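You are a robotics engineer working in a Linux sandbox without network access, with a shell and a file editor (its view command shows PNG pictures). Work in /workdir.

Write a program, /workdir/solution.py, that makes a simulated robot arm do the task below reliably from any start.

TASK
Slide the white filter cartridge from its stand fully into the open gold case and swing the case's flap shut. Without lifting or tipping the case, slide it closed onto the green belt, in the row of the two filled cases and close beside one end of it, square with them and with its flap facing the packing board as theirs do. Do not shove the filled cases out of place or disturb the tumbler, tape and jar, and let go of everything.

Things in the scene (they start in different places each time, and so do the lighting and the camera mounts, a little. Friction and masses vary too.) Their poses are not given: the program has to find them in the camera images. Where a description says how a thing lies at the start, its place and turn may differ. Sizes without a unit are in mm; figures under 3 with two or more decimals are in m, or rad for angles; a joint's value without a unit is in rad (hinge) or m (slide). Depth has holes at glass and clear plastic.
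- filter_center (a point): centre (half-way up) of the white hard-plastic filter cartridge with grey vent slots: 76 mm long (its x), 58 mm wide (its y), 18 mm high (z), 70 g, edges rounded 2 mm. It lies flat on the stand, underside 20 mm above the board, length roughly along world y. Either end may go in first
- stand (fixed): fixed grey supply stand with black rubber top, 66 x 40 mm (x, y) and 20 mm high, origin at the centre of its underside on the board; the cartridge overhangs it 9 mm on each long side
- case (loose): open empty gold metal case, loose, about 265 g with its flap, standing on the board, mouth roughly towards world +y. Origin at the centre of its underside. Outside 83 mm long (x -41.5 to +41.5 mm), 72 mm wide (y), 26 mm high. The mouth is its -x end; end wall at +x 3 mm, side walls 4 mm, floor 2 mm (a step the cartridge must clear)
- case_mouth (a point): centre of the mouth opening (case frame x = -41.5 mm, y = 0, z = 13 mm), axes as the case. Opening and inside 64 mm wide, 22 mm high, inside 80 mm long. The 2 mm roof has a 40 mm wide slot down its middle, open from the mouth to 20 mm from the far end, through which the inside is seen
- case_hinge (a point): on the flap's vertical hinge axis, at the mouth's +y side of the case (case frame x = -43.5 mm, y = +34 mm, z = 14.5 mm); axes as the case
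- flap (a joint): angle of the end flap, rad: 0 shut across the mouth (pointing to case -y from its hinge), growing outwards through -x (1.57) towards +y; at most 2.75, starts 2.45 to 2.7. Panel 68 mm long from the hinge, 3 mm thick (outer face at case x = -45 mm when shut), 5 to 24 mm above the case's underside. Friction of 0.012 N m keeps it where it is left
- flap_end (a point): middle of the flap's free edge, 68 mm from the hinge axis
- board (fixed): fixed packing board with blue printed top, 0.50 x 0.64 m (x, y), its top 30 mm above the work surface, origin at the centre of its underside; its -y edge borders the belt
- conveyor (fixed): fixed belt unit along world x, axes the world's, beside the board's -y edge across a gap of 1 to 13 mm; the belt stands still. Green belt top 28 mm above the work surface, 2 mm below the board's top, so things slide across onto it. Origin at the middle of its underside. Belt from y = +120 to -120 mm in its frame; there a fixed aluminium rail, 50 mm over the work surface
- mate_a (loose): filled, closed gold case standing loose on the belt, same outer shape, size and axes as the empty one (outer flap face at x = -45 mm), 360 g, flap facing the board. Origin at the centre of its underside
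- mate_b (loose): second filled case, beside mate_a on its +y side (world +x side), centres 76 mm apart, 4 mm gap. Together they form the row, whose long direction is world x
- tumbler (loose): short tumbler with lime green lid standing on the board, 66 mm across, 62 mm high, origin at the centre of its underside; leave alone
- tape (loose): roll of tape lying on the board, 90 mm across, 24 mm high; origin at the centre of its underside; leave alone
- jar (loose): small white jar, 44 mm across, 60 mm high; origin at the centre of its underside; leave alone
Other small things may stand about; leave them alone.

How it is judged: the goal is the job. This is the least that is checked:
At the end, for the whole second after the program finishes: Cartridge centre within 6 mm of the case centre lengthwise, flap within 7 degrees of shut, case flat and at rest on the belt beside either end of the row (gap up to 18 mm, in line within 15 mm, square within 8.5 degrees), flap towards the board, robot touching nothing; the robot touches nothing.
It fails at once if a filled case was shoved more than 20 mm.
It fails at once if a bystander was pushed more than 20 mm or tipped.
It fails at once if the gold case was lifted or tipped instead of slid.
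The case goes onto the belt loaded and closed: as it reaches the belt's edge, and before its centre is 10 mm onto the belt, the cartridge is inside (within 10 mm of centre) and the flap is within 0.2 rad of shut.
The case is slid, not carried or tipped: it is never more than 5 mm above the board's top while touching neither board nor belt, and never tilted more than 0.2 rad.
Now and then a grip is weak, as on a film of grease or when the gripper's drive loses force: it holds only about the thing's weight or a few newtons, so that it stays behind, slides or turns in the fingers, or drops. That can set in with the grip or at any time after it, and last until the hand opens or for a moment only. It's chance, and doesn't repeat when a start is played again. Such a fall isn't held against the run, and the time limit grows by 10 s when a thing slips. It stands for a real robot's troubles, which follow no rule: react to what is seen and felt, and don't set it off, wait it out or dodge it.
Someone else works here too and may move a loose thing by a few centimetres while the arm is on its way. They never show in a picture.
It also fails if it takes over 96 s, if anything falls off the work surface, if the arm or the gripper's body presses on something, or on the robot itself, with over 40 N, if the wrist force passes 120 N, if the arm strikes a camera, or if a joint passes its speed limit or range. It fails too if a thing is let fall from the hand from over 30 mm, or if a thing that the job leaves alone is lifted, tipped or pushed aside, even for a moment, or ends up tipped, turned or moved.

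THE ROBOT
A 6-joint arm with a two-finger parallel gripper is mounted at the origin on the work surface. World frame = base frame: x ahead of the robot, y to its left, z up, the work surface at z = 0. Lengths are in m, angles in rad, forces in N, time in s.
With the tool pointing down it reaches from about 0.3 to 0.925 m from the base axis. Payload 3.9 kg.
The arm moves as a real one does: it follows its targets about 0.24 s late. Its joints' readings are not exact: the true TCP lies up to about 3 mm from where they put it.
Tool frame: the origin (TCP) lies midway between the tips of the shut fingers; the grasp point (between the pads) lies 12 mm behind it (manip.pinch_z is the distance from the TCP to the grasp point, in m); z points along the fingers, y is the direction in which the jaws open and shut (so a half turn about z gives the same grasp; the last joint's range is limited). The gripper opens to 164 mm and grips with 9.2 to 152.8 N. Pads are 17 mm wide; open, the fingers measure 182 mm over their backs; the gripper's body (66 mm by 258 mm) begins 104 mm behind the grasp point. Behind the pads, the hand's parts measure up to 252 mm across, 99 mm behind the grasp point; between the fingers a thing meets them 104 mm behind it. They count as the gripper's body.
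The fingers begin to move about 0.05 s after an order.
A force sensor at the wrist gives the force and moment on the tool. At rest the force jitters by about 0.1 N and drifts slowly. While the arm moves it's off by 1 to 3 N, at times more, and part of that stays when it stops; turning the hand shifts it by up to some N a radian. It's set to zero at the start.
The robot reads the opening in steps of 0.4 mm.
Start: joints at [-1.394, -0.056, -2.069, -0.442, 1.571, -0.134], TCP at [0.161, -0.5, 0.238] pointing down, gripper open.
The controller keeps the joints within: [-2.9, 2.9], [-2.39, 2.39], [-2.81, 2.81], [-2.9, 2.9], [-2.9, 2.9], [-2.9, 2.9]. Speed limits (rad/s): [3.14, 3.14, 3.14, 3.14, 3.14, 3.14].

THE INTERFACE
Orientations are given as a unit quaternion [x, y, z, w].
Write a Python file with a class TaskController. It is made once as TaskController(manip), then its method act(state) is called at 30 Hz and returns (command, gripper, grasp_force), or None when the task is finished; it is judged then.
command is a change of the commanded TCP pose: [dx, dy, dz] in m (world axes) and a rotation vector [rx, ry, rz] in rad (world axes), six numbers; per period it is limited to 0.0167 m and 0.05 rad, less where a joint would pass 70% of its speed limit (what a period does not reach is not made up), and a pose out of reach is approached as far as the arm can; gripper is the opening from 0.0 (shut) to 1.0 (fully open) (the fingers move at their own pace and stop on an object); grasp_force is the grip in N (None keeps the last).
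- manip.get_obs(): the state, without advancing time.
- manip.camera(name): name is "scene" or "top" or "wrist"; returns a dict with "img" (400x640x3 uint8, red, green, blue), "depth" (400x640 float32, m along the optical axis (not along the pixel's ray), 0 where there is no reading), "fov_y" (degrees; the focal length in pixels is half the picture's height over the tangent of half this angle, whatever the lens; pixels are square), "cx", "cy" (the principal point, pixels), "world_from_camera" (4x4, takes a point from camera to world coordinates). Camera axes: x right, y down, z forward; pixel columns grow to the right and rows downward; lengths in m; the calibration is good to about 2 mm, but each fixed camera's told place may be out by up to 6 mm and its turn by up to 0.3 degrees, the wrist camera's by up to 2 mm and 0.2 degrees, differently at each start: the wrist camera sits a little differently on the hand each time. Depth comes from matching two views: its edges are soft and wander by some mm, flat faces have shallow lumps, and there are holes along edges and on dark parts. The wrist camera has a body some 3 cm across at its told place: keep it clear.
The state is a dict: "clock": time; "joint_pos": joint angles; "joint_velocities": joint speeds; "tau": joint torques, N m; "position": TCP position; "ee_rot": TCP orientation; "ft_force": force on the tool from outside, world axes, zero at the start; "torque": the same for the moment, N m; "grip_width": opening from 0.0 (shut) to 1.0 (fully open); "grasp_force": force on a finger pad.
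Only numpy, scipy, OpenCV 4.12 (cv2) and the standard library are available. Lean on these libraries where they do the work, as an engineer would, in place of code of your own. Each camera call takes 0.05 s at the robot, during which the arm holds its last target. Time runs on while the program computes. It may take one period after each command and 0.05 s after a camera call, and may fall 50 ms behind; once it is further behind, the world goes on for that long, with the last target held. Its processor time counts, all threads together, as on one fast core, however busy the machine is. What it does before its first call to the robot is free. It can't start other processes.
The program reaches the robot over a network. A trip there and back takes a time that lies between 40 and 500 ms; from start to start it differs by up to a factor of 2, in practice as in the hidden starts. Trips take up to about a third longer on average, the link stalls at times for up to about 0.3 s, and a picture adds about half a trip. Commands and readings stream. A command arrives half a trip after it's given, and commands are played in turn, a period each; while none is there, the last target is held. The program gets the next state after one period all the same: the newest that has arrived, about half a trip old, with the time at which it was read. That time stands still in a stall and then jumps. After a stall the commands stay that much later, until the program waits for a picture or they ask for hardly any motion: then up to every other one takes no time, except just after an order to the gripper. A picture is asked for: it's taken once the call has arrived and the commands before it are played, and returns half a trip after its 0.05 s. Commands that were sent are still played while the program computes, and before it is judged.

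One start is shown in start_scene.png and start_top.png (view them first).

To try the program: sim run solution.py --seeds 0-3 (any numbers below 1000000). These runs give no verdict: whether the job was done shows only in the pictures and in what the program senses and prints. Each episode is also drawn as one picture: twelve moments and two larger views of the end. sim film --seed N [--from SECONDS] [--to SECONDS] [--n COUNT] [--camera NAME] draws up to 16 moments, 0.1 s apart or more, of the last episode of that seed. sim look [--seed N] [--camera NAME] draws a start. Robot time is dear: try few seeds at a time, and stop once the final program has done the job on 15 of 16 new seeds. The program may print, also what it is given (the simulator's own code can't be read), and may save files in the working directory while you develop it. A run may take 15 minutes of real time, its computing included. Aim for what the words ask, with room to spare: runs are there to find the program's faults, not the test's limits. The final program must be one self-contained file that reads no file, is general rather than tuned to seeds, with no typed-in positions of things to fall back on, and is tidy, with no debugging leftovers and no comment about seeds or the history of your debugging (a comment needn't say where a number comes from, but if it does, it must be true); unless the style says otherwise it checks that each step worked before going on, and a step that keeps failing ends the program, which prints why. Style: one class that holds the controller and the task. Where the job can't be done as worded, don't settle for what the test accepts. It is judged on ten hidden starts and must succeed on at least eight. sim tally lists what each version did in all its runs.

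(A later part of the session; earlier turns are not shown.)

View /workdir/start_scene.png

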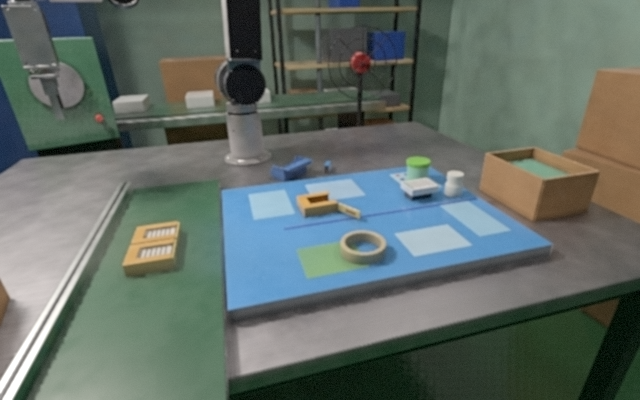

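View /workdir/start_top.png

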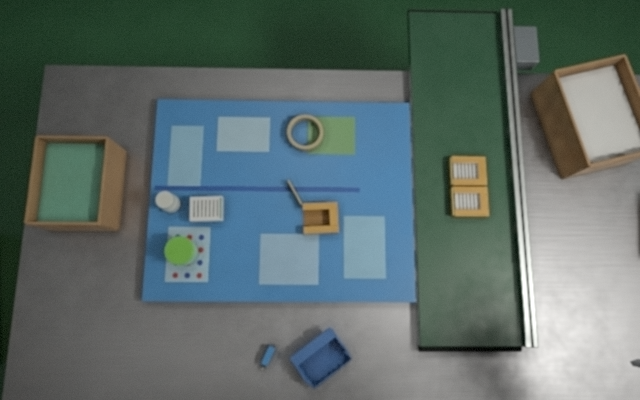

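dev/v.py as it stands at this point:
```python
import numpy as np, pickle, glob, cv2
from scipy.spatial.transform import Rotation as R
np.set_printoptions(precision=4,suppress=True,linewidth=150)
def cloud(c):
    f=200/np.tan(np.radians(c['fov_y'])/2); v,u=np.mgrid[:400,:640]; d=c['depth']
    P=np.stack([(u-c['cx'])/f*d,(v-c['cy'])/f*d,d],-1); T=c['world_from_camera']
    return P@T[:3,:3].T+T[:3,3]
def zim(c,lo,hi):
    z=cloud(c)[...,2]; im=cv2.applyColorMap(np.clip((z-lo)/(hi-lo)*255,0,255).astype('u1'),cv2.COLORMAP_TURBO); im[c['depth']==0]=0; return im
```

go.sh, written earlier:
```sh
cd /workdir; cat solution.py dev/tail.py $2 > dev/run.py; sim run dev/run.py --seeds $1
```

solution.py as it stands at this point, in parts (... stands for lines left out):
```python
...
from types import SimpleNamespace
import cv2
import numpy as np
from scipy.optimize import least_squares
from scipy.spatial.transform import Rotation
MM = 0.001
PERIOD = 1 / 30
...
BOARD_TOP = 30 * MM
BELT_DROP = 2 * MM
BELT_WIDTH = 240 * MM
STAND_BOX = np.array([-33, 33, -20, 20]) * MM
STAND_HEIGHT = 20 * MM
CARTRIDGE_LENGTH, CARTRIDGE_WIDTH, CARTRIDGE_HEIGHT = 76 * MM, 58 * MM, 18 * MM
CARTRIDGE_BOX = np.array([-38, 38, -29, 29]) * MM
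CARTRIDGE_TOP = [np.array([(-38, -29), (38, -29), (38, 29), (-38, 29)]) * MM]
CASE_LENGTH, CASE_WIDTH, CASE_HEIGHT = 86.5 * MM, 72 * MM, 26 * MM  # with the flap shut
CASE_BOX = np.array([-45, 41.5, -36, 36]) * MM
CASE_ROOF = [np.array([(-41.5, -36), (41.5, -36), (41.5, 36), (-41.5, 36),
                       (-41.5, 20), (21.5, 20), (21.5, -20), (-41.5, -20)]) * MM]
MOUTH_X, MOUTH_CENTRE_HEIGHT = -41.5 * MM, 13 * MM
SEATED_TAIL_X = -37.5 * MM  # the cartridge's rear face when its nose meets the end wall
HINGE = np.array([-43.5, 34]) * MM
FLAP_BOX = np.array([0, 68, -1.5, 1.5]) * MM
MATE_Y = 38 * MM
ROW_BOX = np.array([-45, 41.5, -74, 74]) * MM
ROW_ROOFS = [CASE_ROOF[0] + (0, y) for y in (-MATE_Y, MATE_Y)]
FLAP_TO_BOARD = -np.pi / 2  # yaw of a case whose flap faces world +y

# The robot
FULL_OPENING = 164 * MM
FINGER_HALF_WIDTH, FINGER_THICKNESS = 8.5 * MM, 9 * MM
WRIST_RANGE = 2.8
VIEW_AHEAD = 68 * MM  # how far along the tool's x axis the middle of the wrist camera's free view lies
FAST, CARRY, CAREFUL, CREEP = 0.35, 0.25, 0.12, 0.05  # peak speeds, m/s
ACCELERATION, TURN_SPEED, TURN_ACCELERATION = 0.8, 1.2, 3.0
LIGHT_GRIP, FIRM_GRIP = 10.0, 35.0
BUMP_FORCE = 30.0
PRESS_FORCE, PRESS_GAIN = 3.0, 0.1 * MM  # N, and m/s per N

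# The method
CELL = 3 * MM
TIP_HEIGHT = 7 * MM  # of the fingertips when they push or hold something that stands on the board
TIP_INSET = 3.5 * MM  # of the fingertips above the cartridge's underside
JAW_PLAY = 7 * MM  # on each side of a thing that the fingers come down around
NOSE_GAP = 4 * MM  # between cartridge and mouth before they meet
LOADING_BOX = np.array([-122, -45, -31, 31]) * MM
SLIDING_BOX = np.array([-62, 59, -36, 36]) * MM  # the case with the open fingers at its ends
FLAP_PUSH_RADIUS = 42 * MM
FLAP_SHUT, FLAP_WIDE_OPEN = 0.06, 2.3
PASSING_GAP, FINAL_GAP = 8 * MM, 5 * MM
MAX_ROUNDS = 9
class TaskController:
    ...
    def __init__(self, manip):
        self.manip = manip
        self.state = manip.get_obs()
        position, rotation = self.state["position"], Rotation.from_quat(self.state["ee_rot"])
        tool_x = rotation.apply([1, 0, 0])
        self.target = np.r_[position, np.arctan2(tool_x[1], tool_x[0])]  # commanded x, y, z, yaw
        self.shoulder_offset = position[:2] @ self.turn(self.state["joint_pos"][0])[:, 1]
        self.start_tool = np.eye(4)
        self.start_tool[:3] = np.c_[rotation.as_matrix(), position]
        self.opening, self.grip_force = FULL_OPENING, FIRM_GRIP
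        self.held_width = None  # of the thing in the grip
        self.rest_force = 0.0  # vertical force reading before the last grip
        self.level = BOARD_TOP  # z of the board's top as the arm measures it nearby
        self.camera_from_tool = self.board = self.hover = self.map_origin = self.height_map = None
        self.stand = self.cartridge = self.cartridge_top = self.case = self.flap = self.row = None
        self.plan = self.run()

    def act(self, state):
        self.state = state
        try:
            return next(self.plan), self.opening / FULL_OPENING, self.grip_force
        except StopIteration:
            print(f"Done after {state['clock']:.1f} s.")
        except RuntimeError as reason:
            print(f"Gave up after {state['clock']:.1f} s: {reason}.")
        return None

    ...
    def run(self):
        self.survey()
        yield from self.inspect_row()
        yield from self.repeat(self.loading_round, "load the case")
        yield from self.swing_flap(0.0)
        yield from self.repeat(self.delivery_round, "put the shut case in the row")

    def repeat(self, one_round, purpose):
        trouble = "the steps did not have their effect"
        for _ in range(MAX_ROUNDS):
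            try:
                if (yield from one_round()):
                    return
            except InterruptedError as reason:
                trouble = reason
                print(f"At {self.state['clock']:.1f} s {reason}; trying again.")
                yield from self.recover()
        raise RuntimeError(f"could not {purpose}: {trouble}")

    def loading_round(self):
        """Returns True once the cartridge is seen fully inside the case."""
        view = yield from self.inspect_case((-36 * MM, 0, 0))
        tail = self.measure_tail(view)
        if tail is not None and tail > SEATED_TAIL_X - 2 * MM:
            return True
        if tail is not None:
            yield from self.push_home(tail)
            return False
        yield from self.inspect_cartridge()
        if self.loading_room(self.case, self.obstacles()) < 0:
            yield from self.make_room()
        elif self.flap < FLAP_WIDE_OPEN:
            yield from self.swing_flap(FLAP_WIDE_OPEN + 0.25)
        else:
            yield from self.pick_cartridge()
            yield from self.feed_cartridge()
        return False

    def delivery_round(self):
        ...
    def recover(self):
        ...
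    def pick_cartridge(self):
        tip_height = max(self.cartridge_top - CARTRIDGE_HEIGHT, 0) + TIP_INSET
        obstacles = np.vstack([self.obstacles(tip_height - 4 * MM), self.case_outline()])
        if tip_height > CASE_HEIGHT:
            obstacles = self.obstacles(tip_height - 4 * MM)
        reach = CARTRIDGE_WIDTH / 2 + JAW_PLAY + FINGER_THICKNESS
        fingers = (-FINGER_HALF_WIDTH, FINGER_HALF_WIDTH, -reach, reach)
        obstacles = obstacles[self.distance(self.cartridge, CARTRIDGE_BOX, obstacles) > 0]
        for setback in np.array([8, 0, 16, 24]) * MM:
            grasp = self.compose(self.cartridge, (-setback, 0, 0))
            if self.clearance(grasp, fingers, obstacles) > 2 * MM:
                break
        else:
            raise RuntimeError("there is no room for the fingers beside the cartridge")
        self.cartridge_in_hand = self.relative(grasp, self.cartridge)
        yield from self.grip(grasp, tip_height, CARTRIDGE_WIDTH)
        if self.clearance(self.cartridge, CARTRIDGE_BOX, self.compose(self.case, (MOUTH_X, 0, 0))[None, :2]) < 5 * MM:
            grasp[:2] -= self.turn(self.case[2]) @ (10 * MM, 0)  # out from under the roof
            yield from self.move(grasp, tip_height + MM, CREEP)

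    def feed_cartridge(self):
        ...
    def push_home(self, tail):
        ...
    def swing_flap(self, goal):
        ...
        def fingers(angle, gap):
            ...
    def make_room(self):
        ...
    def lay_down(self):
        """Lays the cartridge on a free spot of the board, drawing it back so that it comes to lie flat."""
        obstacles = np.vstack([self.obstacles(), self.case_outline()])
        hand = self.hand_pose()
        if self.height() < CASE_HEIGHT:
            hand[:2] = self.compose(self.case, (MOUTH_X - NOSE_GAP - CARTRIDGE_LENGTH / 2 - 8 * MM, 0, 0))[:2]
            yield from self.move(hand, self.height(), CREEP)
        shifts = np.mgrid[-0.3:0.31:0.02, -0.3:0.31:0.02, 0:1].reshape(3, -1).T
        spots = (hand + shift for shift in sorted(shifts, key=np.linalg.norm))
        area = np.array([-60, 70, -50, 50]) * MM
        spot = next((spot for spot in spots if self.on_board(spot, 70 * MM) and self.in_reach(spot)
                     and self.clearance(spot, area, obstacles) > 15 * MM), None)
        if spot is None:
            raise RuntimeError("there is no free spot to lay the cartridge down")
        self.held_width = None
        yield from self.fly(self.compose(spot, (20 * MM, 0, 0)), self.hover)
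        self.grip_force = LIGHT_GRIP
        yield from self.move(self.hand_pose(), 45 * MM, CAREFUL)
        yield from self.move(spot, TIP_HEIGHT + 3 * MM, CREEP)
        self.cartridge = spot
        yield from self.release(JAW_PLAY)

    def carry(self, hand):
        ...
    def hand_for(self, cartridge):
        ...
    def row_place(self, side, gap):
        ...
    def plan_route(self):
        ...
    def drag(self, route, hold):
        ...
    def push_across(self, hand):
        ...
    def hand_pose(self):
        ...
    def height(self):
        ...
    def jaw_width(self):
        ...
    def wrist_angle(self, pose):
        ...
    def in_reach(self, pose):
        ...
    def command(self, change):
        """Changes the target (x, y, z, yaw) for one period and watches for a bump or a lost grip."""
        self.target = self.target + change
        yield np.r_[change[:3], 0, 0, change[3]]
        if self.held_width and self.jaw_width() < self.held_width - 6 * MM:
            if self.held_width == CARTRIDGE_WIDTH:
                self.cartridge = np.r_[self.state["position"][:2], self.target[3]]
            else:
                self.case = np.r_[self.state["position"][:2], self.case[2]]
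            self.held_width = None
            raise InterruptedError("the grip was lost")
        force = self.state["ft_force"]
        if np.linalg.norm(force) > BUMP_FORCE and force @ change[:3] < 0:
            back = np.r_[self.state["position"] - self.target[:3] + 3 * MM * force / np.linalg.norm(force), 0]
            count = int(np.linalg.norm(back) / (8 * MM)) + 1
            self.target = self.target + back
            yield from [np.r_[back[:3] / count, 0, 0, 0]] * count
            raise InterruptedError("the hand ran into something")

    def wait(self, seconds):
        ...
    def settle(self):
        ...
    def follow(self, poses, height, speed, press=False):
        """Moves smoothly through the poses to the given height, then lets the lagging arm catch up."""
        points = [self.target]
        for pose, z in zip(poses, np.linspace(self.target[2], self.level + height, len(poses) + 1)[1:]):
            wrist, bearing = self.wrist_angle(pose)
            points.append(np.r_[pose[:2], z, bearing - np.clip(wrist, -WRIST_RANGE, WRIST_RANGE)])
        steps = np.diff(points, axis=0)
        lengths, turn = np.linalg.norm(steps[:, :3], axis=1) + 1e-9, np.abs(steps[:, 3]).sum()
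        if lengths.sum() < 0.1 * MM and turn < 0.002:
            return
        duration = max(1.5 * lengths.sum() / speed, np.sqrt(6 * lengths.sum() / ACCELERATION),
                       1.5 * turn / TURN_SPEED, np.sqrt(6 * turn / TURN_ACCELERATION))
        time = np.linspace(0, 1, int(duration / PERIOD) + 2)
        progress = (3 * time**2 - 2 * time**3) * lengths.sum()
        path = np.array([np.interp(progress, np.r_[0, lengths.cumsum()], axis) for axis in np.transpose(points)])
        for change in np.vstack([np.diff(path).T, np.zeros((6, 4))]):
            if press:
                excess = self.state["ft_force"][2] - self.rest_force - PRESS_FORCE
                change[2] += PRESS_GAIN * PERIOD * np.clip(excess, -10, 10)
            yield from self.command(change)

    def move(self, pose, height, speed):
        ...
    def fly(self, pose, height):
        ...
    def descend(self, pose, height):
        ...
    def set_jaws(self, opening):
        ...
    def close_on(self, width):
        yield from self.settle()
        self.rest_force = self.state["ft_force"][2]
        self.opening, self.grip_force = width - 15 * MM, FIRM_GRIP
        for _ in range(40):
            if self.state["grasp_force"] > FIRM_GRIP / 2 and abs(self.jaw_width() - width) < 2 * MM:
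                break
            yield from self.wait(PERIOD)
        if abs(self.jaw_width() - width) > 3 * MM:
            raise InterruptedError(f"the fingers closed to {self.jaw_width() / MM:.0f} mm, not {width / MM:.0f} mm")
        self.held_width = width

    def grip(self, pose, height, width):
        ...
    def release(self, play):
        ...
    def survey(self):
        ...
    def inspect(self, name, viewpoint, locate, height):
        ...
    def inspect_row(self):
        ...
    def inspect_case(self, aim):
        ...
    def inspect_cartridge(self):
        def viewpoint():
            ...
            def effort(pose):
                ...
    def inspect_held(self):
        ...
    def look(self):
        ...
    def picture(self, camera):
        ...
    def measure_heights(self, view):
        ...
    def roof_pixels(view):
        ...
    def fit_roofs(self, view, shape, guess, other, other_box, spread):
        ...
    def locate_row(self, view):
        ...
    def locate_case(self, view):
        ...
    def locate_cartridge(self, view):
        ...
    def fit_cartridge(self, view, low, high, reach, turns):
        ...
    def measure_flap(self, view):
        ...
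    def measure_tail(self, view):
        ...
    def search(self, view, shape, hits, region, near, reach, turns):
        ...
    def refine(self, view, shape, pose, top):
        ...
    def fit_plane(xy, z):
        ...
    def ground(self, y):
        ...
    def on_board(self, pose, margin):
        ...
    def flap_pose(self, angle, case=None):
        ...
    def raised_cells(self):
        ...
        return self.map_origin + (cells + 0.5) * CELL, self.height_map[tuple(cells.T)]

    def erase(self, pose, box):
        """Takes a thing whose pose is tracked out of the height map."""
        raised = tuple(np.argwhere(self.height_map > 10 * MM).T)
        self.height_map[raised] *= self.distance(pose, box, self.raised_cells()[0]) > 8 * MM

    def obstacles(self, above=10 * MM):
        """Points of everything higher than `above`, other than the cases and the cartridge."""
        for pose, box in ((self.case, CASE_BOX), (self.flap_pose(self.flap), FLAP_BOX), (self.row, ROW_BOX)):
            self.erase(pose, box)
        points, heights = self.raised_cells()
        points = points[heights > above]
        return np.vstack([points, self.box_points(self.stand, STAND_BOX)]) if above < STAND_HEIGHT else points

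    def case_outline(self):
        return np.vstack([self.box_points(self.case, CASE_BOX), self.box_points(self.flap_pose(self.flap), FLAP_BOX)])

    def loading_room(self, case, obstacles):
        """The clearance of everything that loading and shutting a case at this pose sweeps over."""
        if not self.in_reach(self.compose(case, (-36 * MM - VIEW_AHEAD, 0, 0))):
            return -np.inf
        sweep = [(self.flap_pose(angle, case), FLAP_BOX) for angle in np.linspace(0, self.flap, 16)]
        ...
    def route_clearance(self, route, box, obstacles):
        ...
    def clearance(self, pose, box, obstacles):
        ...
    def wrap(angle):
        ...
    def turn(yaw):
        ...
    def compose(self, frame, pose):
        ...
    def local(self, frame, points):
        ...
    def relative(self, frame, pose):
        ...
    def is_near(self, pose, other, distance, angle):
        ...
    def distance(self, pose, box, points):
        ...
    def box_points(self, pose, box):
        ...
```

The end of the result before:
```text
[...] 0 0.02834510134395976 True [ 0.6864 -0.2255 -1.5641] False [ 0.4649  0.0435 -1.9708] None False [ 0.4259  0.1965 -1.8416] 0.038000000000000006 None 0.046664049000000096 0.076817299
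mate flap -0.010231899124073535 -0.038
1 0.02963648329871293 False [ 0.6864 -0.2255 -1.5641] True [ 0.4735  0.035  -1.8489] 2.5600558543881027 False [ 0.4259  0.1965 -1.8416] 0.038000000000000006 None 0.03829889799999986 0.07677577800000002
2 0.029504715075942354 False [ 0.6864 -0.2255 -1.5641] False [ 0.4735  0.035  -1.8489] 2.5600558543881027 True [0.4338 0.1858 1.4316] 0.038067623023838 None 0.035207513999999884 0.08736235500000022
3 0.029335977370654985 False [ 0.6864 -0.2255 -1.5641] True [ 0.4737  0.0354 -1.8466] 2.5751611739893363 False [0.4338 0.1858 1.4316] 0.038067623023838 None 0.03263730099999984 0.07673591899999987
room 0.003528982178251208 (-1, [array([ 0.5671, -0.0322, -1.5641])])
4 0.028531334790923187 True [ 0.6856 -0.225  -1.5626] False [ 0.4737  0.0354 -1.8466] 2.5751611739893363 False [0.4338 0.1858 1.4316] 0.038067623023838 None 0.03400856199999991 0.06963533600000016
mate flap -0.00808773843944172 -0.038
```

```bash
cd /workdir; bash dev/go.sh 1
```

```text
seed 1: ran (59.85 s, 0.17 s of it while the program computed)
  peaks (forces smoothed over 0.04 s; joint_speed as a share of its limit): {'wrist_N': 14.38, 'joint_speed': 0.49}
  printed:
    0.0 survey case(465.1 43.5 -112.9) flap None cart(429.1 199.5 -99.8) top 38.0 row(681.1 -212.1 -90.0) lvl 30.0 w 163.9 [ 0.347  0.847 -0.092  0.551]
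    3.2 inspect_row case(465.1 43.5 -112.9) flap None cart(429.1 199.5 -99.8) top 38.0 row(685.5 -225.5 -89.7) lvl 28.5 w 163.9 
    6.5 inspect_case case(473.9 35.2 -105.9) flap 2.567 cart(429.1 199.5 -99.8) top 38.0 row(685.5 -225.5 -89.7) lvl 29.2 w 163.9 
       tail None
       pitch -0.002
    8.3 inspect_cartridge case(473.9 35.2 -105.9) flap 2.567 cart(433.8 186.0 261.8) top 38.1 row(685.5 -225.5 -89.7) lvl 29.3 w 72.0 
    11.1 pick_cartridge
       pitch 0.0
    13.2 inspect_held case(473.6 35.3 -106.1) flap 2.568 cart(496.1 114.1 -105.8) top 58.3 row(685.5 -225.5 -89.7) lvl 29.1 w 57.7 [-0.082  -0.0003  0.0041]
       pitch -0.001
    14.8 inspect_held case(473.6 35.4 -106.0) flap 2.574 cart(497.1 115.1 -106.3) top 22.3 row(685.5 -225.5 -89.7) lvl 28.9 w 57.7 [-0.0831  0.0006 -0.0053]
    17.5 feed_cartridge
    18.6 inspect_case case(473.7 35.1 -105.7) flap 2.577 cart(497.1 115.1 -106.3) top 22.3 row(685.5 -225.5 -89.7) lvl 29.2 w 65.6 
       tail -0.095
    23.7 push_home
    25.8 inspect_case case(473.6 35.4 -105.7) flap 2.578 cart(497.1 115.1 -106.3) top 22.3 row(685.5 -225.5 -89.7) lvl 29.2 w 0.4 
       tail -0.038
    31.1 swing_flap
    34.6 inspect_case case(472.7 34.9 -105.9) flap -0.01 cart(497.1 115.1 -106.3) top 22.3 row(685.5 -225.5 -89.7) lvl 29.7 w 0.4 
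    40.0 drag
    43.4 inspect_row case(566.4 -32.1 -89.7) flap -0.01 cart(497.1 115.1 -106.3) top 22.3 row(685.5 -225.8 -89.6) lvl 28.4 w 99.1 
    45.5 inspect_case case(565.2 -31.1 -89.6) flap -0.014 cart(497.1 115.1 -106.3) top 22.3 row(685.5 -225.8 -89.6) lvl 29.1 w 99.1 
    48.8 drag
    53.2 push_across
    53.5 drag
    56.5 inspect_row case(570.5 -226.6 -89.6) flap -0.014 cart(497.1 115.1 -106.3) top 22.3 row(685.4 -225.5 -89.7) lvl 28.4 w 99.5 
    58.3 inspect_case case(570.0 -226.8 -89.3) flap -0.016 cart(497.1 115.1 -106.3) top 22.3 row(685.4 -225.5 -89.7) lvl 28.8 w 99.5 
    Case placed: gap 5.4 mm, out of line 0.7 mm, turned 0.4 deg, flap -0.9 deg.
    Done after 58.3 s.
    cpu 1.3
seed 1 drawn, picture: /workdir/pics/film_6_1.png
1 run
```

View /workdir/pics/film_6_1.png

```bash
cd /workdir; cat > dev/f.py <<'E'
import sys; sys.path.insert(0,'dev')
from v import *
import os
f=sys.argv[1] if sys.argv[1]!='-' else sorted(glob.glob('data/run*'),key=os.path.getmtime)[-1]
log,pics=pickle.load(open(f,'rb')); a,b,n=float(sys.argv[2]),float(sys.argv[3]),int(sys.argv[4])
for st,t,o,ph in [l for l in log if a<=l[0]['clock']<=b][::n]:
    print('%.2f'%st['clock'],ph,(t[:3]*1e3).round(1),(st['position']*1e3).round(1),st['ft_force'].round(1),round(o*1e3,1),round(st['grip_width']*164,1),round(st['grasp_force'],1))
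E
python3 dev/f.py - 36.5 41 4;python3 dev/f.py - 47.5 54.5 5
```

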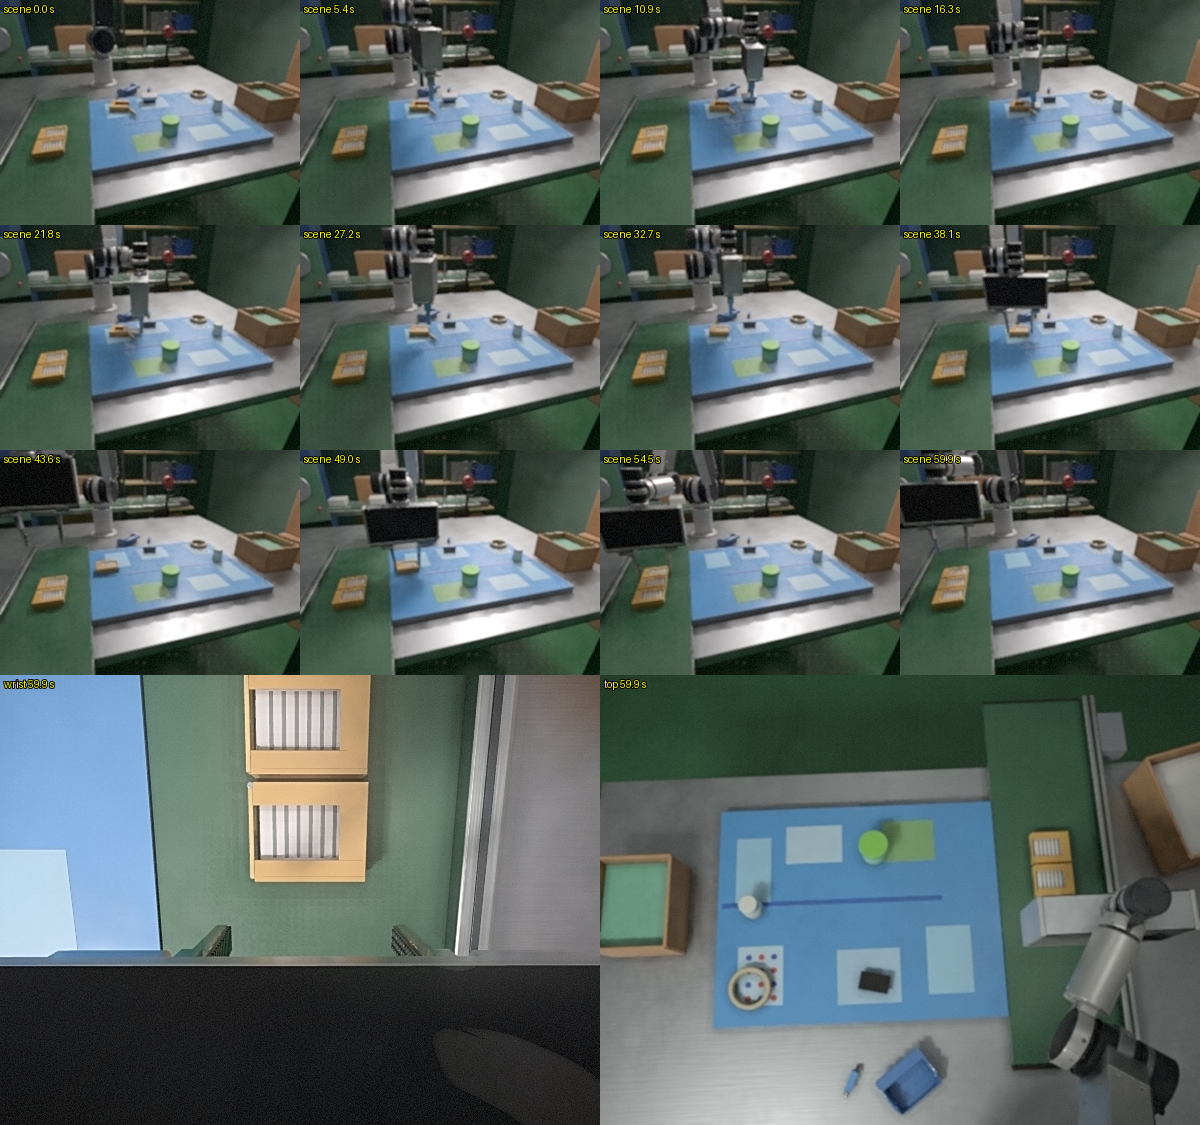

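```text
36.50  [473.2  36.6 109.7] [462.1  39.6 110. ] [ 1.5  0.7 -0. ] 100.5 100.7 0.0
36.65  [473.2  36.6 107.4] [469.7  37.5 109.7] [0.6 0.7 0.2] 100.5 100.7 0.0
36.77  [473.2  36.6  98.3] [471.8  36.9 109.6] [1.  0.8 0.3] 100.5 100.7 0.0
36.91  [473.2  36.6  84.8] [473.1  36.6 108. ] [0.4 0.1 1.4] 100.5 100.7 0.0
37.05  [473.2  36.6  69.3] [473.9  36.5 101.2] [-0.5  0.5  0.9] 100.5 100.7 0.0
37.18  [473.2  36.6  54.5] [473.7  36.5  89.7] [0.2 1.2 0. ] 100.5 100.7 0.0
37.32  [473.2  36.6  42.9] [473.8  36.5  76.2] [0.2 1.5 0.1] 100.5 100.7 0.0
37.45  [473.2  36.6  37. ] [473.8  36.5  62. ] [0.9 0.9 0.8] 100.5 100.7 0.0
37.58  [473.2  36.6  36.7] [473.6  36.5  49.6] [ 0.5  1.4 -0. ] 100.5 100.7 0.0
37.71 close_on [473.2  36.6  36.7] [473.4  36.5  41.9] [ 0.2  1.2 -0.5] 100.5 100.7 0.0
37.83 close_on [473.2  36.6  36.7] [473.2  36.5  38.5] [0.3 0.7 0.1] 100.5 100.7 0.0
37.98 close_on [473.2  36.6  36.7] [473.3  36.5  37.3] [ 0.3  1.1 -0.1] 100.5 100.7 0.0
38.11 close_on [473.2  36.6  36.7] [473.2  36.5  36.9] [0.3 0.9 0. ] 100.5 100.7 0.0
38.25 close_on [473.2  36.5  36.9] [473.1  36.5  36.8] [0.7 0.9 0.1] 71.5 100.7 0.0
38.38 close_on [473.2  36.5  36.9] [473.1  36.5  36.7] [0.8 0.8 0.2] 71.5 91.1 0.0
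38.51 drag [475.5  34.9  36.9] [473.1  36.5  36.7] [0.4 1.3 0.7] 71.5 85.1 35.0
38.65 drag [481.7  30.4  36.9] [473.1  36.4  36.7] [-2.   2.6  6.5] 71.5 85.1 35.0
38.77 drag [490.9  23.8  37. ] [474.1  35.7  36.7] [-4.4  4.3  9.9] 71.5 85.1 35.0
38.92 drag [502.3  15.6  37.1] [478.9  32.4  36.7] [-4.8  4.2  9.1] 71.5 85.1 35.0
38.92 drag [514.9   6.6  37.1] [478.9  32.4  36.7] [-4.8  4.2  9.1] 71.5 85.1 35.0
39.18 drag [527.9  -2.7  37.2] [493.7  21.8  36.6] [-1.9  3.   6.3] 71.5 85.1 35.0
39.31 drag [540.3 -11.6  37.3] [496.9  19.3  36.6] [-4.5  4.2  7.4] 71.5 85.1 35.0
39.43 drag [551.2 -19.4  37.3] [502.2  15.6  36.6] [-3.9  4.2  6. ] 71.5 85.1 35.0
39.58 drag [559.8 -25.6  37.3] [513.4   7.6  36.5] [-2.4  2.6  3.8] 71.5 85.1 35.0
39.71 drag [565.1 -29.4  37.3] [524.6  -0.4  36.5] [-2.6  3.3  3. ] 71.5 85.1 35.0
39.84 drag [566.4 -30.3  37.3] [536.5  -8.9  36.5] [-2.3  2.6  2.4] 71.5 85.1 35.0
39.98 drag [566.4 -30.3  37.3] [547.8 -17.2  36.4] [-1.5  1.2  0.6] 71.5 85.1 35.0
40.11 release [566.4 -30.3  37.3] [556.1 -23.2  36.4] [-0.6  1.3 -2.8] 71.5 85.1 35.0
40.24 release [566.4 -30.3  37.3] [561.9 -27.4  36.5] [ 1.3  1.5 -3. ] 99.1 85.1 35.0
40.38 release [566.4 -30.3  37.3] [564.6 -29.3  36.8] [ 0.6  1.  -3. ] 99.1 85.1 35.0
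40.52 release [566.4 -30.3  37.3] [566.2 -30.   37.4] [ 0.5  1.1 -0. ] 99.1 96.3 0.0
40.64 release [566.4 -30.3  40.7] [566.3 -30.2  37.3] [0.6 1.  0. ] 99.1 99.1 0.0
40.78 release [566.4 -30.3  53.3] [566.3 -30.3  37.2] [0.5 1.2 0.3] 99.1 99.1 0.0
40.92 release [566.4 -30.3  71.2] [565.7 -30.2  38.4] [ 0.7  1.3 -0.7] 99.1 99.1 0.0
47.50  [565.2 -29.3  37.2] [565.3 -29.   64.7] [1.6 0.9 0.6] 100.5 100.7 0.0
47.66  [565.2 -29.3  36.1] [565.1 -29.   49.3] [ 0.5  0.7 -0.1] 100.5 100.7 0.0
47.83 close_on [565.2 -29.3  36.1] [564.9 -28.9  39.5] [0.3 1.  0.1] 100.5 100.7 0.0
48.00 close_on [565.2 -29.3  36.1] [565.  -29.   36.9] [0.6 1.  0.6] 100.5 100.7 0.0
48.16 close_on [565.2 -29.3  36.1] [565.  -28.9  36.3] [0.6 0.9 0.3] 100.5 100.7 0.0
48.33 close_on [565.  -28.9  36.2] [565.  -29.   36.1] [0.6 1.  0.5] 71.5 100.7 0.0
48.49 close_on [565.  -28.9  36.2] [564.9 -29.   36. ] [-0.1 -2.4 -0.1] 71.5 86.7 0.7
48.66 drag [566.1 -29.3  36.1] [564.9 -29.1  36. ] [0.1 1.1 1.1] 71.5 85.1 35.0
48.83 push_across [566.1 -29.3  36.2] [564.9 -29.1  36. ] [-5.1  2.4 12.5] 87.6 85.1 35.0
49.00 push_across [566.1 -29.3  36.2] [565.3 -28.9  35.9] [1.2 1.5 0.8] 87.6 86.7 0.1
49.17 push_across [566.2 -31.1  36.2] [565.4 -29.   35.6] [0.6 0.8 0.4] 87.6 87.5 0.0
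49.33 push_across [566.2 -35.3  36.1] [565.9 -29.1  35.8] [0.5 1.  0.1] 87.6 87.5 0.0
49.50 push_across [566.2 -41.5  36.1] [565.9 -31.2  35.8] [0.3 2.5 0.1] 87.6 87.5 0.7
49.65 push_across [566.3 -49.6  36. ] [566.  -35.1  35.8] [-0.5  2.1 -0.5] 87.6 87.5 0.7
49.83 push_across [566.4 -59.3  35.9] [566.2 -42.   35.8] [ 0.6  2.2 -0.2] 87.6 87.5 0.7
49.99 push_across [566.4 -70.4  35.7] [566.3 -49.7  35.8] [0.3 3.1 0.2] 87.6 87.5 0.8
50.17 push_across [566.5 -82.5  35.6] [566.4 -59.7  35.7] [0.7 3.3 1.3] 87.6 87.5 1.0
50.32 push_across [566.6 -95.5  35.5] [566.5 -69.5  35.6] [0.4 3.2 1.4] 87.6 87.5 1.0
50.50 push_across [ 566.7 -109.    35.3] [566.5 -82.7  35.4] [0.5 2.3 2. ] 87.6 87.5 1.0
50.67 push_across [ 566.8 -122.9   35.2] [566.6 -95.6  35.3] [0.7 3.2 1.5] 87.6 87.5 1.0
50.83 push_across [ 566.9 -136.8   35. ] [ 566.7 -109.1   35.1] [0.5 3.2 1.8] 87.6 87.5 1.0
51.00 push_across [ 567.  -150.6   34.9] [ 566.6 -122.9   34.7] [ 0.3  2.7 -0.1] 87.6 87.5 0.6
51.17 push_across [ 567.1 -164.    34.8] [ 566.8 -136.8   34.7] [-0.4  2.6 -0.8] 87.6 87.5 0.6
51.33 push_across [ 567.2 -176.6   34.6] [ 567.  -150.5   34.7] [0.3 2.8 0.5] 87.6 87.5 0.8
51.49 push_across [ 567.3 -188.3   34.5] [ 567.2 -163.1   34.6] [0.5 2.3 1.9] 87.6 87.5 1.0
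51.65 push_across [ 567.3 -198.9   34.4] [ 567.3 -175.1   34.5] [-0.   3.3  1.8] 87.6 87.5 1.1
51.83 push_across [ 567.4 -208.    34.3] [ 567.3 -187.9   34.3] [0.5 3.  2.6] 87.6 87.5 1.1
52.00 push_across [ 567.5 -215.4   34.2] [ 567.3 -198.4   34.1] [0.2 2.6 1.6] 87.6 87.5 1.1
52.16 push_across [ 567.5 -220.8   34.2] [ 567.3 -207.    34. ] [0.5 2.9 1.3] 87.6 87.5 1.1
52.33 push_across [ 567.5 -224.    34.1] [ 567.4 -214.7   34. ] [0.5 3.  1.3] 87.6 87.5 1.1
52.50 push_across [ 567.5 -224.9   34.1] [ 567.4 -220.1   33.9] [0.2 3.4 2. ] 87.6 87.5 1.1
52.67 push_across [ 567.5 -224.9   34.1] [ 567.5 -223.3   33.9] [0.4 2.7 1.8] 87.6 87.5 1.1
52.83 close_on [ 567.5 -224.9   34.1] [ 567.4 -224.4   33.9] [0.3 3.4 1.5] 87.6 87.5 1.1
52.99 close_on [ 567.4 -224.7   33.8] [ 567.4 -224.7   33.9] [0.2 3.5 1.7] 71.5 87.5 1.1
53.17 drag [ 567.7 -224.7   33.8] [ 567.4 -225.    33.9] [0.8 2.4 0.9] 71.5 85.1 35.0
53.33 drag [ 570.5 -224.8   33.8] [ 567.4 -225.    33.9] [0.2 2.9 1.4] 71.5 85.1 35.0
53.49 drag [ 570.5 -224.8   33.7] [ 568.3 -225.6   33.9] [-2.2  2.6  3.4] 71.5 85.1 35.0
53.67 release [ 570.5 -224.8   33.7] [ 569.7 -225.9   33.9] [-2.7  0.8  3.2] 71.5 85.5 35.0
53.78 release [ 570.5 -224.8   33.7] [ 570.1 -225.8   33.8] [-2.5 -0.3  2.9] 99.5 85.5 35.0
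54.00 release [ 570.5 -224.8   33.7] [ 570.4 -225.1   33.6] [0.4 0.8 0.2] 99.5 97.5 0.0
54.17 release [ 570.5 -224.8   39.8] [ 570.5 -225.    33.7] [0.2 0.7 0.1] 99.5 99.5 0.0
54.32 release [ 570.5 -224.8   59.3] [ 570.5 -225.    33.7] [0.3 0.8 0.3] 99.5 99.5 0.0
54.50 release [ 570.5 -224.8   83.5] [ 570.  -224.8   37. ] [ 0.4  1.2 -0.8] 99.5 99.5 0.0
```

```bash
cd /workdir; cat > dev/ed.py <<'E'
def edit(pairs,f='/workdir/solution.py'):
    s=open(f).read()
    for a,b in pairs:
        assert s.count(a)==1,(s.count(a),a)
        s=s.replace(a,b)
    open(f,'w').write(s)
E
python3 - <<'E'
import sys; sys.path.insert(0,'dev')
from ed import edit
edit([
("PRESS_FORCE, PRESS_GAIN = 3.0, 0.1 * MM  # N, and m/s per N","PRESS_RANGE, PRESS_GAIN = (4.0, 12.0), 0.08 * MM  # N, and m/s per N outside that range"),
("""                excess = self.state["ft_force"][2] - self.rest_force - PRESS_FORCE
                change[2] += PRESS_GAIN * PERIOD * np.clip(excess, -10, 10)
""","""                force = self.state["ft_force"][2] - self.rest_force
                change[2] += PRESS_GAIN * PERIOD * (force - np.clip(force, *PRESS_RANGE))
"""),
("0.35, 0.25, 0.12, 0.05","0.4, 0.25, 0.13, 0.07"),
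("""        self.stand = self.cartridge = self.cartridge_top = self.case = self.flap = self.row = None
""","""        self.stand = self.case = self.flap = self.row = None
        self.cartridge = self.cartridge_top = self.cartridge_in_hand = None
"""),
("except RuntimeError as reason:","except (RuntimeError, InterruptedError) as reason:"),
("""        yield from self.repeat(self.loading_round, "load the case")
        yield from self.swing_flap(0.0)
""","""        yield from self.repeat(self.loading_round, "load the case")
"""),
("""        trouble = "the steps did not have their effect"
        for _ in range(MAX_ROUNDS):
            try:
                if (yield from one_round()):
                    return
            except InterruptedError as reason:
                trouble = reason
                print(f"At {self.state['clock']:.1f} s {reason}; trying again.")
                yield from self.recover()
        raise RuntimeError(f"could not {purpose}: {trouble}")
""","""        trouble = None
        for _ in range(MAX_ROUNDS):
            try:
                if trouble:
                    yield from self.recover()
                trouble = None
                if (yield from one_round()):
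                    return
            except InterruptedError as reason:
                trouble = reason
                print(f"At {self.state['clock']:.1f} s {reason}.")
        yield from self.recover()
        raise RuntimeError(f"could not {purpose}: {trouble or 'the steps did not have their effect'}")
"""),
('''        """Returns True once the cartridge is seen fully inside the case."""
''','''        """Returns True once the cartridge has been seen fully inside the case and the flap swung to."""
        self.opening = 0.0
'''),
("""SEATED_TAIL_X - 2 * MM:
""","""SEATED_TAIL_X - 2 * MM:
            yield from self.swing_flap(0.0)
"""),
("""        obstacles = np.vstack([self.obstacles(tip_height - 4 * MM), self.case_outline()])
        if tip_height > CASE_HEIGHT:
            obstacles = self.obstacles(tip_height - 4 * MM)
""","""        obstacles = self.obstacles(tip_height - 4 * MM, with_case=True)
"""),
("""        if self.clearance(self.cartridge, CARTRIDGE_BOX, self.compose(self.case, (MOUTH_X, 0, 0))[None, :2]) < 5 * MM:
            grasp[:2] -= self.turn(self.case[2]) @ (10 * MM, 0)  # out from under the roof
            yield from self.move(grasp, tip_height + MM, CREEP)
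""",'''        yield from self.back_out()

    def back_out(self):
        """Draws the held cartridge out from under the roof, where lifting it would lift the case."""
        hand = self.hand_pose()
        x, y = self.local(self.case, self.box_points(self.compose(hand, self.cartridge_in_hand), CARTRIDGE_BOX)).T
        depth = x[(abs(y) < CARTRIDGE_WIDTH / 2) & (x < CASE_BOX[1])].max(initial=-np.inf) - MOUTH_X
        if depth > -2 * MM and self.height() < CARTRIDGE_HEIGHT:
            hand[:2] -= self.turn(self.case[2]) @ (depth + NOSE_GAP, 0)
            yield from self.move(hand, self.height(), CREEP)
'''),
("""        obstacles = np.vstack([self.obstacles(), self.case_outline()])
        hand = self.hand_pose()
        if self.height() < CASE_HEIGHT:
            hand[:2] = self.compose(self.case, (MOUTH_X - NOSE_GAP - CARTRIDGE_LENGTH / 2 - 8 * MM, 0, 0))[:2]
            yield from self.move(hand, self.height(), CREEP)
""","""        yield from self.back_out()
        hand, obstacles = self.hand_pose(), self.obstacles(with_case=True)
"""),
("""        self.held_width = None
        yield from self.fly(self.compose(spot, (20 * MM, 0, 0)), self.hover)
""","""        yield from self.fly(self.compose(spot, (20 * MM, 0, 0)), self.hover)
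"""),
("""        force = self.state["ft_force"]
        if np.linalg.norm(force) > BUMP_FORCE and force @ change[:3] < 0:
            back = np.r_[self.state["position"] - self.target[:3] + 3 * MM * force / np.linalg.norm(force), 0]
            count = int(np.linalg.norm(back) / (8 * MM)) + 1
            self.target = self.target + back
            yield from [np.r_[back[:3] / count, 0, 0, 0]] * count
""","""        force, back = self.state["ft_force"], self.state["position"] - self.target[:3]
        if np.linalg.norm(force) > BUMP_FORCE and force @ back > 0:
            back += 3 * MM * force / np.linalg.norm(force)
            count = int(np.linalg.norm(back) / (10 * MM)) + 1
            self.target[:3] += back
            yield from [np.r_[back / count, 0, 0, 0]] * count
"""),
('''    def obstacles(self, above=10 * MM):
        """Points of everything higher than `above`, other than the cases and the cartridge."""
        for pose, box in ((self.case, CASE_BOX), (self.flap_pose(self.flap), FLAP_BOX), (self.row, ROW_BOX)):
            self.erase(pose, box)
        points, heights = self.raised_cells()
        points = points[heights > above]
        return np.vstack([points, self.box_points(self.stand, STAND_BOX)]) if above < STAND_HEIGHT else points

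    def case_outline(self):
        return np.vstack([self.box_points(self.case, CASE_BOX), self.box_points(self.flap_pose(self.flap), FLAP_BOX)])
''','''    def obstacles(self, above=10 * MM, with_case=False):
        """Points of the stand and the bystanders, and if asked for the case, as far as they are higher than `above`."""
        case = [(self.case, CASE_BOX), (self.flap_pose(self.flap), FLAP_BOX)]
        for pose, box in case + [(self.row, ROW_BOX)]:
            self.erase(pose, box)
        boxes = [(self.stand, STAND_BOX)] if above < STAND_HEIGHT else []
        if with_case and above < CASE_HEIGHT:
            boxes += case
        points, heights = self.raised_cells()
        return np.vstack([points[heights > above]] + [self.box_points(pose, box) for pose, box in boxes])
'''),
])
E
bash dev/go.sh 2-5 | cut -c1-190
```

```text
seed 2: stopped at 96.01 s: out of time (96.01 s, 0.07 s of it while the program computed)
  peaks (forces smoothed over 0.04 s; joint_speed as a share of its limit): {'wrist_N': 32.3, 'joint_speed': 0.5}; upsets: ['case was moved 19 mm at 4.0 s']
  printed:
    0.0 survey case(449.7 -12.6 -124.4) flap None cart(653.7 296.4 -105.5) top 38.0 row(467.7 -223.1 -90.0) lvl 30.0 w 163.9 [ 0.356  0.861 -0.103  0.54 ]
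    2.8 inspect_row case(449.7 -12.6 -124.4) flap None cart(653.7 296.4 -105.5) top 38.0 row(461.9 -229.4 -89.9) lvl 29.4 w 163.9 
    6.4 inspect_case case(460.4 -20.3 -123.2) flap 2.613 cart(653.7 296.4 -105.5) top 38.0 row(461.9 -229.4 -89.9) lvl 29.0 w 0.4 
       tail None
       pitch -0.001
    8.9 inspect_cartridge case(460.4 -20.3 -123.2) flap 2.613 cart(642.8 295.4 255.0) top 38.1 row(461.9 -229.4 -89.9) lvl 27.8 w 72.0 
    11.5 pick_cartridge
       pitch 0.001
    14.4 inspect_held case(460.3 -20.3 -123.4) flap 2.614 cart(504.3 49.5 -123.2) top 57.1 row(461.9 -229.4 -89.9) lvl 28.7 w 57.7 [-0.0826 -0.0016  0.0028]
       pitch -0.001
    16.1 inspect_held case(460.4 -20.1 -123.5) flap 2.612 cart(506.0 49.1 -122.9) top 22.3 row(461.9 -229.4 -89.9) lvl 28.5 w 57.7 [-0.0829 -0.0002  0.0099]
    18.5 feed_cartridge
    19.7 inspect_case case(460.2 -20.4 -123.5) flap 2.607 cart(506.0 49.1 -122.9) top 22.3 row(461.9 -229.4 -89.9) lvl 28.9 w 0.4 
       tail -0.0965
    23.5 push_home
    25.6 inspect_case case(460.2 -20.3 -123.4) flap 2.611 cart(506.0 49.1 -122.9) top 22.3 row(461.9 -229.4 -89.9) lvl 28.9 w 0.4 
       tail -0.038
    30.6 swing_flap
    34.3 inspect_case case(459.5 -22.9 -123.5) flap -0.009 cart(506.0 49.1 -122.9) top 22.3 row(461.9 -229.4 -89.9) lvl 29.5 w 0.4 
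    At 38.6 s the hand ran into something.
    41.3 inspect_case case(458.7 -24.5 -118.9) flap -0.011 cart(506.0 49.1 -122.9) top 22.3 row(461.9 -229.4 -89.9) lvl 29.5 w 93.5 
    At 44.8 s the hand ran into something.
    47.5 inspect_case case(457.8 -26.0 -116.0) flap -0.013 cart(506.0 49.1 -122.9) top 22.3 row(461.9 -229.4 -89.9) lvl 29.5 w 93.1 
    At 51.0 s the hand ran into something.
    53.7 inspect_case case(457.3 -27.7 -112.4) flap -0.014 cart(506.0 49.1 -122.9) top 22.3 row(461.9 -229.4 -89.9) lvl 29.5 w 93.1 
    At 57.2 s the hand ran into something.
    60.0 inspect_case case(456.8 -29.2 -109.8) flap -0.012 cart(506.0 49.1 -122.9) top 22.3 row(461.9 -229.4 -89.9) lvl 29.6 w 93.1 
    At 63.5 s the hand ran into something.
    66.9 inspect_row case(456.8 -29.2 -109.8) flap -0.012 cart(506.0 49.1 -122.9) top 22.3 row(461.9 -229.4 -90.0) lvl 29.4 w 93.1 
    69.1 inspect_case case(458.5 -31.0 -106.6) flap -0.011 cart(506.0 49.1 -122.9) top 22.3 row(461.9 -229.4 -90.0) lvl 29.5 w 93.1 
    At 72.6 s the hand ran into something.
    76.0 inspect_row case(458.5 -31.0 -106.6) flap -0.011 cart(506.0 49.1 -122.9) top 22.3 row(462.0 -229.4 -89.6) lvl 29.4 w 93.1 
    78.3 inspect_case case(457.8 -32.4 -104.9) flap -0.011 cart(506.0 49.1 -122.9) top 22.3 row(462.0 -229.4 -89.6) lvl 29.5 w 93.1 
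    At 81.8 s the hand ran into something.
    85.3 inspect_row case(457.8 -32.4 -104.9) flap -0.011 cart(506.0 49.1 -122.9) top 22.3 row(461.8 -229.4 -89.7) lvl 29.4 w 93.1 
    87.5 inspect_case case(457.0 -33.8 -103.2) flap -0.014 cart(506.0 49.1 -122.9) top 22.3 row(461.8 -229.4 -89.7) lvl 29.6 w 93.1 
    At 91.0 s the hand ran into something.
    94.3 inspect_row case(457.0 -33.8 -103.2) flap -0.014 cart(506.0 49.1 -122.9) top 22.3 row(461.9 -229.6 -89.7) lvl 29.4 w 93.1 
seed 3: ran (60.5 s, 0.13 s of it while the program computed)
  peaks (forces smoothed over 0.04 s; joint_speed as a share of its limit): {'wrist_N': 11.34, 'joint_speed': 0.46}; upsets: ['case was moved 25 mm at 3.8 s']
  printed:
    0.0 survey case(545.2 116.8 -55.6) flap None cart(551.2 374.8 -76.9) top 38.0 row(590.2 -242.5 -90.0) lvl 30.0 w 163.9 [ 0.352  0.852 -0.104  0.536]
    2.8 inspect_row case(545.2 116.8 -55.6) flap None cart(551.2 374.8 -76.9) top 38.0 row(590.7 -240.3 -89.5) lvl 30.1 w 163.9 
    6.8 inspect_case case(533.2 141.0 -59.0) flap 2.7 cart(551.2 374.8 -76.9) top 38.0 row(590.7 -240.3 -89.5) lvl 30.3 w 0.4 
       tail None
       pitch -0.001
    9.0 inspect_cartridge case(533.2 141.0 -59.0) flap 2.7 cart(549.5 376.0 275.8) top 38.0 row(590.7 -240.3 -89.5) lvl 29.5 w 72.0 
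    11.6 pick_cartridge
       pitch 0.002
    14.1 inspect_held case(533.1 141.0 -59.2) flap 2.702 cart(489.9 210.9 -59.2) top 57.4 row(590.7 -240.3 -89.5) lvl 30.1 w 57.7 [-0.0821 -0.0014  0.0012]
       pitch 0.003
    15.9 inspect_held case(532.9 141.1 -59.2) flap 2.7 cart(490.5 212.7 -59.7) top 22.4 row(590.7 -240.3 -89.5) lvl 29.8 w 57.7 [-0.0832  0.0002 -0.0084]
    18.4 feed_cartridge
    19.6 inspect_case case(533.1 141.1 -59.2) flap 2.699 cart(490.5 212.7 -59.7) top 22.4 row(590.7 -240.3 -89.5) lvl 30.3 w 0.4 
       tail -0.0965
    23.4 push_home
    25.5 inspect_case case(533.3 140.8 -59.0) flap 2.708 cart(490.5 212.7 -59.7) top 22.4 row(590.7 -240.3 -89.5) lvl 30.3 w 0.4 
       tail -0.038
    30.7 swing_flap
    34.3 inspect_case case(534.9 140.5 -59.1) flap -0.016 cart(490.5 212.7 -59.7) top 22.4 row(590.7 -240.3 -89.5) lvl 30.3 w 0.4 
    40.6 drag
    44.0 inspect_row case(471.1 -44.5 -89.5) flap -0.016 cart(490.5 212.7 -59.7) top 22.4 row(590.8 -240.4 -89.8) lvl 30.1 w 99.1 
    46.1 inspect_case case(471.9 -44.1 -89.4) flap -0.019 cart(490.5 212.7 -59.7) top 22.4 row(590.8 -240.4 -89.8) lvl 30.8 w 99.1 
    49.6 drag
    53.7 push_across
    54.1 drag
    57.1 inspect_row case(475.8 -240.7 -89.8) flap -0.019 cart(490.5 212.7 -59.7) top 22.4 row(590.9 -240.2 -89.7) lvl 30.1 w 99.1 
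    58.9 inspect_case case(474.8 -242.8 -90.0) flap -0.016 cart(490.5 212.7 -59.7) top 22.4 row(590.9 -240.2 -89.7) lvl 30.2 w 99.1 
    Case placed: gap 6.1 mm, out of line 1.9 mm, turned -0.3 deg, flap -0.9 deg.
    Done after 58.9 s.
    cpu 1.3
seed 4: ran (59.68 s, 0.15 s of it while the program computed)
  peaks (forces smoothed over 0.04 s; joint_speed as a share of its limit): {'wrist_N': 16.31, 'joint_speed': 0.5}
  printed:
    0.0 survey case(504.1 -8.7 -101.5) flap None cart(663.1 279.3 -105.5) top 38.0 row(453.1 -222.9 -90.0) lvl 30.0 w 163.9 [ 0.349  0.845 -0.1    0.539]
    2.8 inspect_row case(504.1 -8.7 -101.5) flap None cart(663.1 279.3 -105.5) top 38.0 row(460.6 -226.0 -89.6) lvl 27.9 w 163.9 
    6.1 inspect_case case(506.9 -8.6 -96.5) flap 2.549 cart(663.1 279.3 -105.5) top 38.0 row(460.6 -226.0 -89.6) lvl 27.4 w 0.4 
       tail None
       pitch -0.002
    8.4 inspect_cartridge case(506.9 -8.6 -96.5) flap 2.549 cart(664.1 276.7 262.4) top 38.1 row(460.6 -226.0 -89.6) lvl 26.3 w 72.0 
    11.1 pick_cartridge
       pitch 0.003
    13.9 inspect_held case(506.9 -8.6 -96.2) flap 2.558 cart(515.1 73.2 -95.7) top 57.1 row(460.6 -226.0 -89.6) lvl 27.3 w 57.7 [-0.0822 -0.0007  0.0093]
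       pitch -0.0
    15.7 inspect_held case(506.8 -8.5 -96.4) flap 2.547 cart(515.7 74.1 -96.3) top 22.3 row(460.6 -226.0 -89.6) lvl 27.1 w 57.7 [-0.0831 -0.0004  0.0027]
    18.2 feed_cartridge
    19.4 inspect_case case(507.0 -8.8 -96.2) flap 2.559 cart(515.7 74.1 -96.3) top 22.3 row(460.6 -226.0 -89.6) lvl 27.4 w 0.4 
       tail -0.0965
    23.2 push_home
    25.4 inspect_case case(506.8 -9.5 -96.2) flap 2.569 cart(515.7 74.1 -96.3) top 22.3 row(460.6 -226.0 -89.6) lvl 27.4 w 0.4 
       tail -0.038
    30.4 swing_flap
    34.1 inspect_case case(508.1 -10.7 -96.4) flap -0.012 cart(515.7 74.1 -96.3) top 22.3 row(460.6 -226.0 -89.6) lvl 27.7 w 0.4 
    39.1 drag
    42.7 inspect_row case(577.2 -39.9 -89.6) flap -0.012 cart(515.7 74.1 -96.3) top 22.3 row(460.6 -226.0 -89.6) lvl 27.8 w 99.5 
    44.8 inspect_case case(576.3 -39.3 -89.3) flap -0.01 cart(515.7 74.1 -96.3) top 22.3 row(460.6 -226.0 -89.6) lvl 27.2 w 99.5 
    48.2 drag
    52.2 push_across
    52.5 drag
    56.0 inspect_row case(575.6 -225.2 -89.6) flap -0.01 cart(515.7 74.1 -96.3) top 22.3 row(460.8 -225.9 -89.6) lvl 27.8 w 99.5 
    58.0 inspect_case case(574.7 -226.4 -89.7) flap -0.017 cart(515.7 74.1 -96.3) top 22.3 row(460.8 -225.9 -89.6) lvl 27.0 w 99.5 
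    Case placed: gap 4.0 mm, out of line 1.3 mm, turned -0.2 deg, flap -1.0 deg.
    Done after 58.0 s.
    cpu 1.2
seed 5: ran (58.7 s, 0.15 s of it while the program computed)
  peaks (forces smoothed over 0.04 s; joint_speed as a share of its limit): {'wrist_N': 11.65, 'joint_speed': 0.56}
  printed:
    0.0 survey case(594.8 65.6 -78.5) flap None cart(594.8 251.6 -134.2) top 38.0 row(510.8 -231.9 -90.0) lvl 30.0 w 163.9 [ 0.351  0.851 -0.103  0.54 ]
    2.9 inspect_row case(594.8 65.6 -78.5) flap None cart(594.8 251.6 -134.2) top 38.0 row(515.3 -235.4 -89.7) lvl 27.7 w 163.9 
    5.6 inspect_case case(595.7 65.0 -79.3) flap 2.652 cart(594.8 251.6 -134.2) top 38.0 row(515.3 -235.4 -89.7) lvl 27.4 w 0.4 
       tail None
       pitch -0.001
    7.9 inspect_cartridge case(595.7 65.0 -79.3) flap 2.652 cart(590.4 250.3 229.9) top 38.1 row(515.3 -235.4 -89.7) lvl 26.8 w 72.0 
    10.6 pick_cartridge
       pitch 0.002
    13.3 inspect_held case(595.6 65.3 -79.0) flap 2.671 cart(578.7 146.0 -79.3) top 57.9 row(515.3 -235.4 -89.7) lvl 27.3 w 57.7 [-0.0825 -0.0012 -0.005 ]
       pitch -0.0
    14.9 inspect_held case(595.6 65.5 -79.0) flap 2.67 cart(579.9 146.7 -79.3) top 22.3 row(515.3 -235.4 -89.7) lvl 27.2 w 57.7 [-0.0828  0.0001 -0.0046]
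    17.3 feed_cartridge
    18.4 inspect_case case(595.8 65.0 -79.0) flap 2.665 cart(579.9 146.7 -79.3) top 22.3 row(515.3 -235.4 -89.7) lvl 27.4 w 0.4 
       tail -0.0965
    22.2 push_home
    24.3 inspect_case case(596.2 62.9 -78.9) flap 2.67 cart(579.9 146.7 -79.3) top 22.3 row(515.3 -235.4 -89.7) lvl 27.4 w 0.4 
       tail -0.038
    29.4 swing_flap
    33.0 inspect_case case(599.9 62.2 -78.3) flap -0.013 cart(579.9 146.7 -79.3) top 22.3 row(515.3 -235.4 -89.7) lvl 27.5 w 0.4 
    38.3 drag
    41.8 inspect_row case(632.1 -42.9 -89.7) flap -0.013 cart(579.9 146.7 -79.3) top 22.3 row(515.1 -235.5 -89.9) lvl 27.7 w 99.5 
    44.0 inspect_case case(631.6 -41.5 -89.6) flap -0.016 cart(579.9 146.7 -79.3) top 22.3 row(515.1 -235.5 -89.9) lvl 27.3 w 99.5 
    47.3 drag
    51.3 push_across
    51.7 drag
    55.3 inspect_row case(630.1 -235.4 -89.9) flap -0.016 cart(579.9 146.7 -79.3) top 22.3 row(515.4 -235.3 -89.9) lvl 27.7 w 99.5 
    57.1 inspect_case case(629.1 -237.3 -90.1) flap -0.015 cart(579.9 146.7 -79.3) top 22.3 row(515.4 -235.3 -89.9) lvl 27.0 w 99.5 
    Case placed: gap 3.7 mm, out of line 2.2 mm, turned -0.2 deg, flap -0.8 deg.
    Done after 57.1 s.
    cpu 1.2
seed 2 drawn, picture: /workdir/pics/film_10_2.png
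seed 3 drawn, picture: /workdir/pics/film_10_3.png
seed 4 drawn, picture: /workdir/pics/film_10_4.png
seed 5 drawn, picture: /workdir/pics/film_10_5.png
4 run
```

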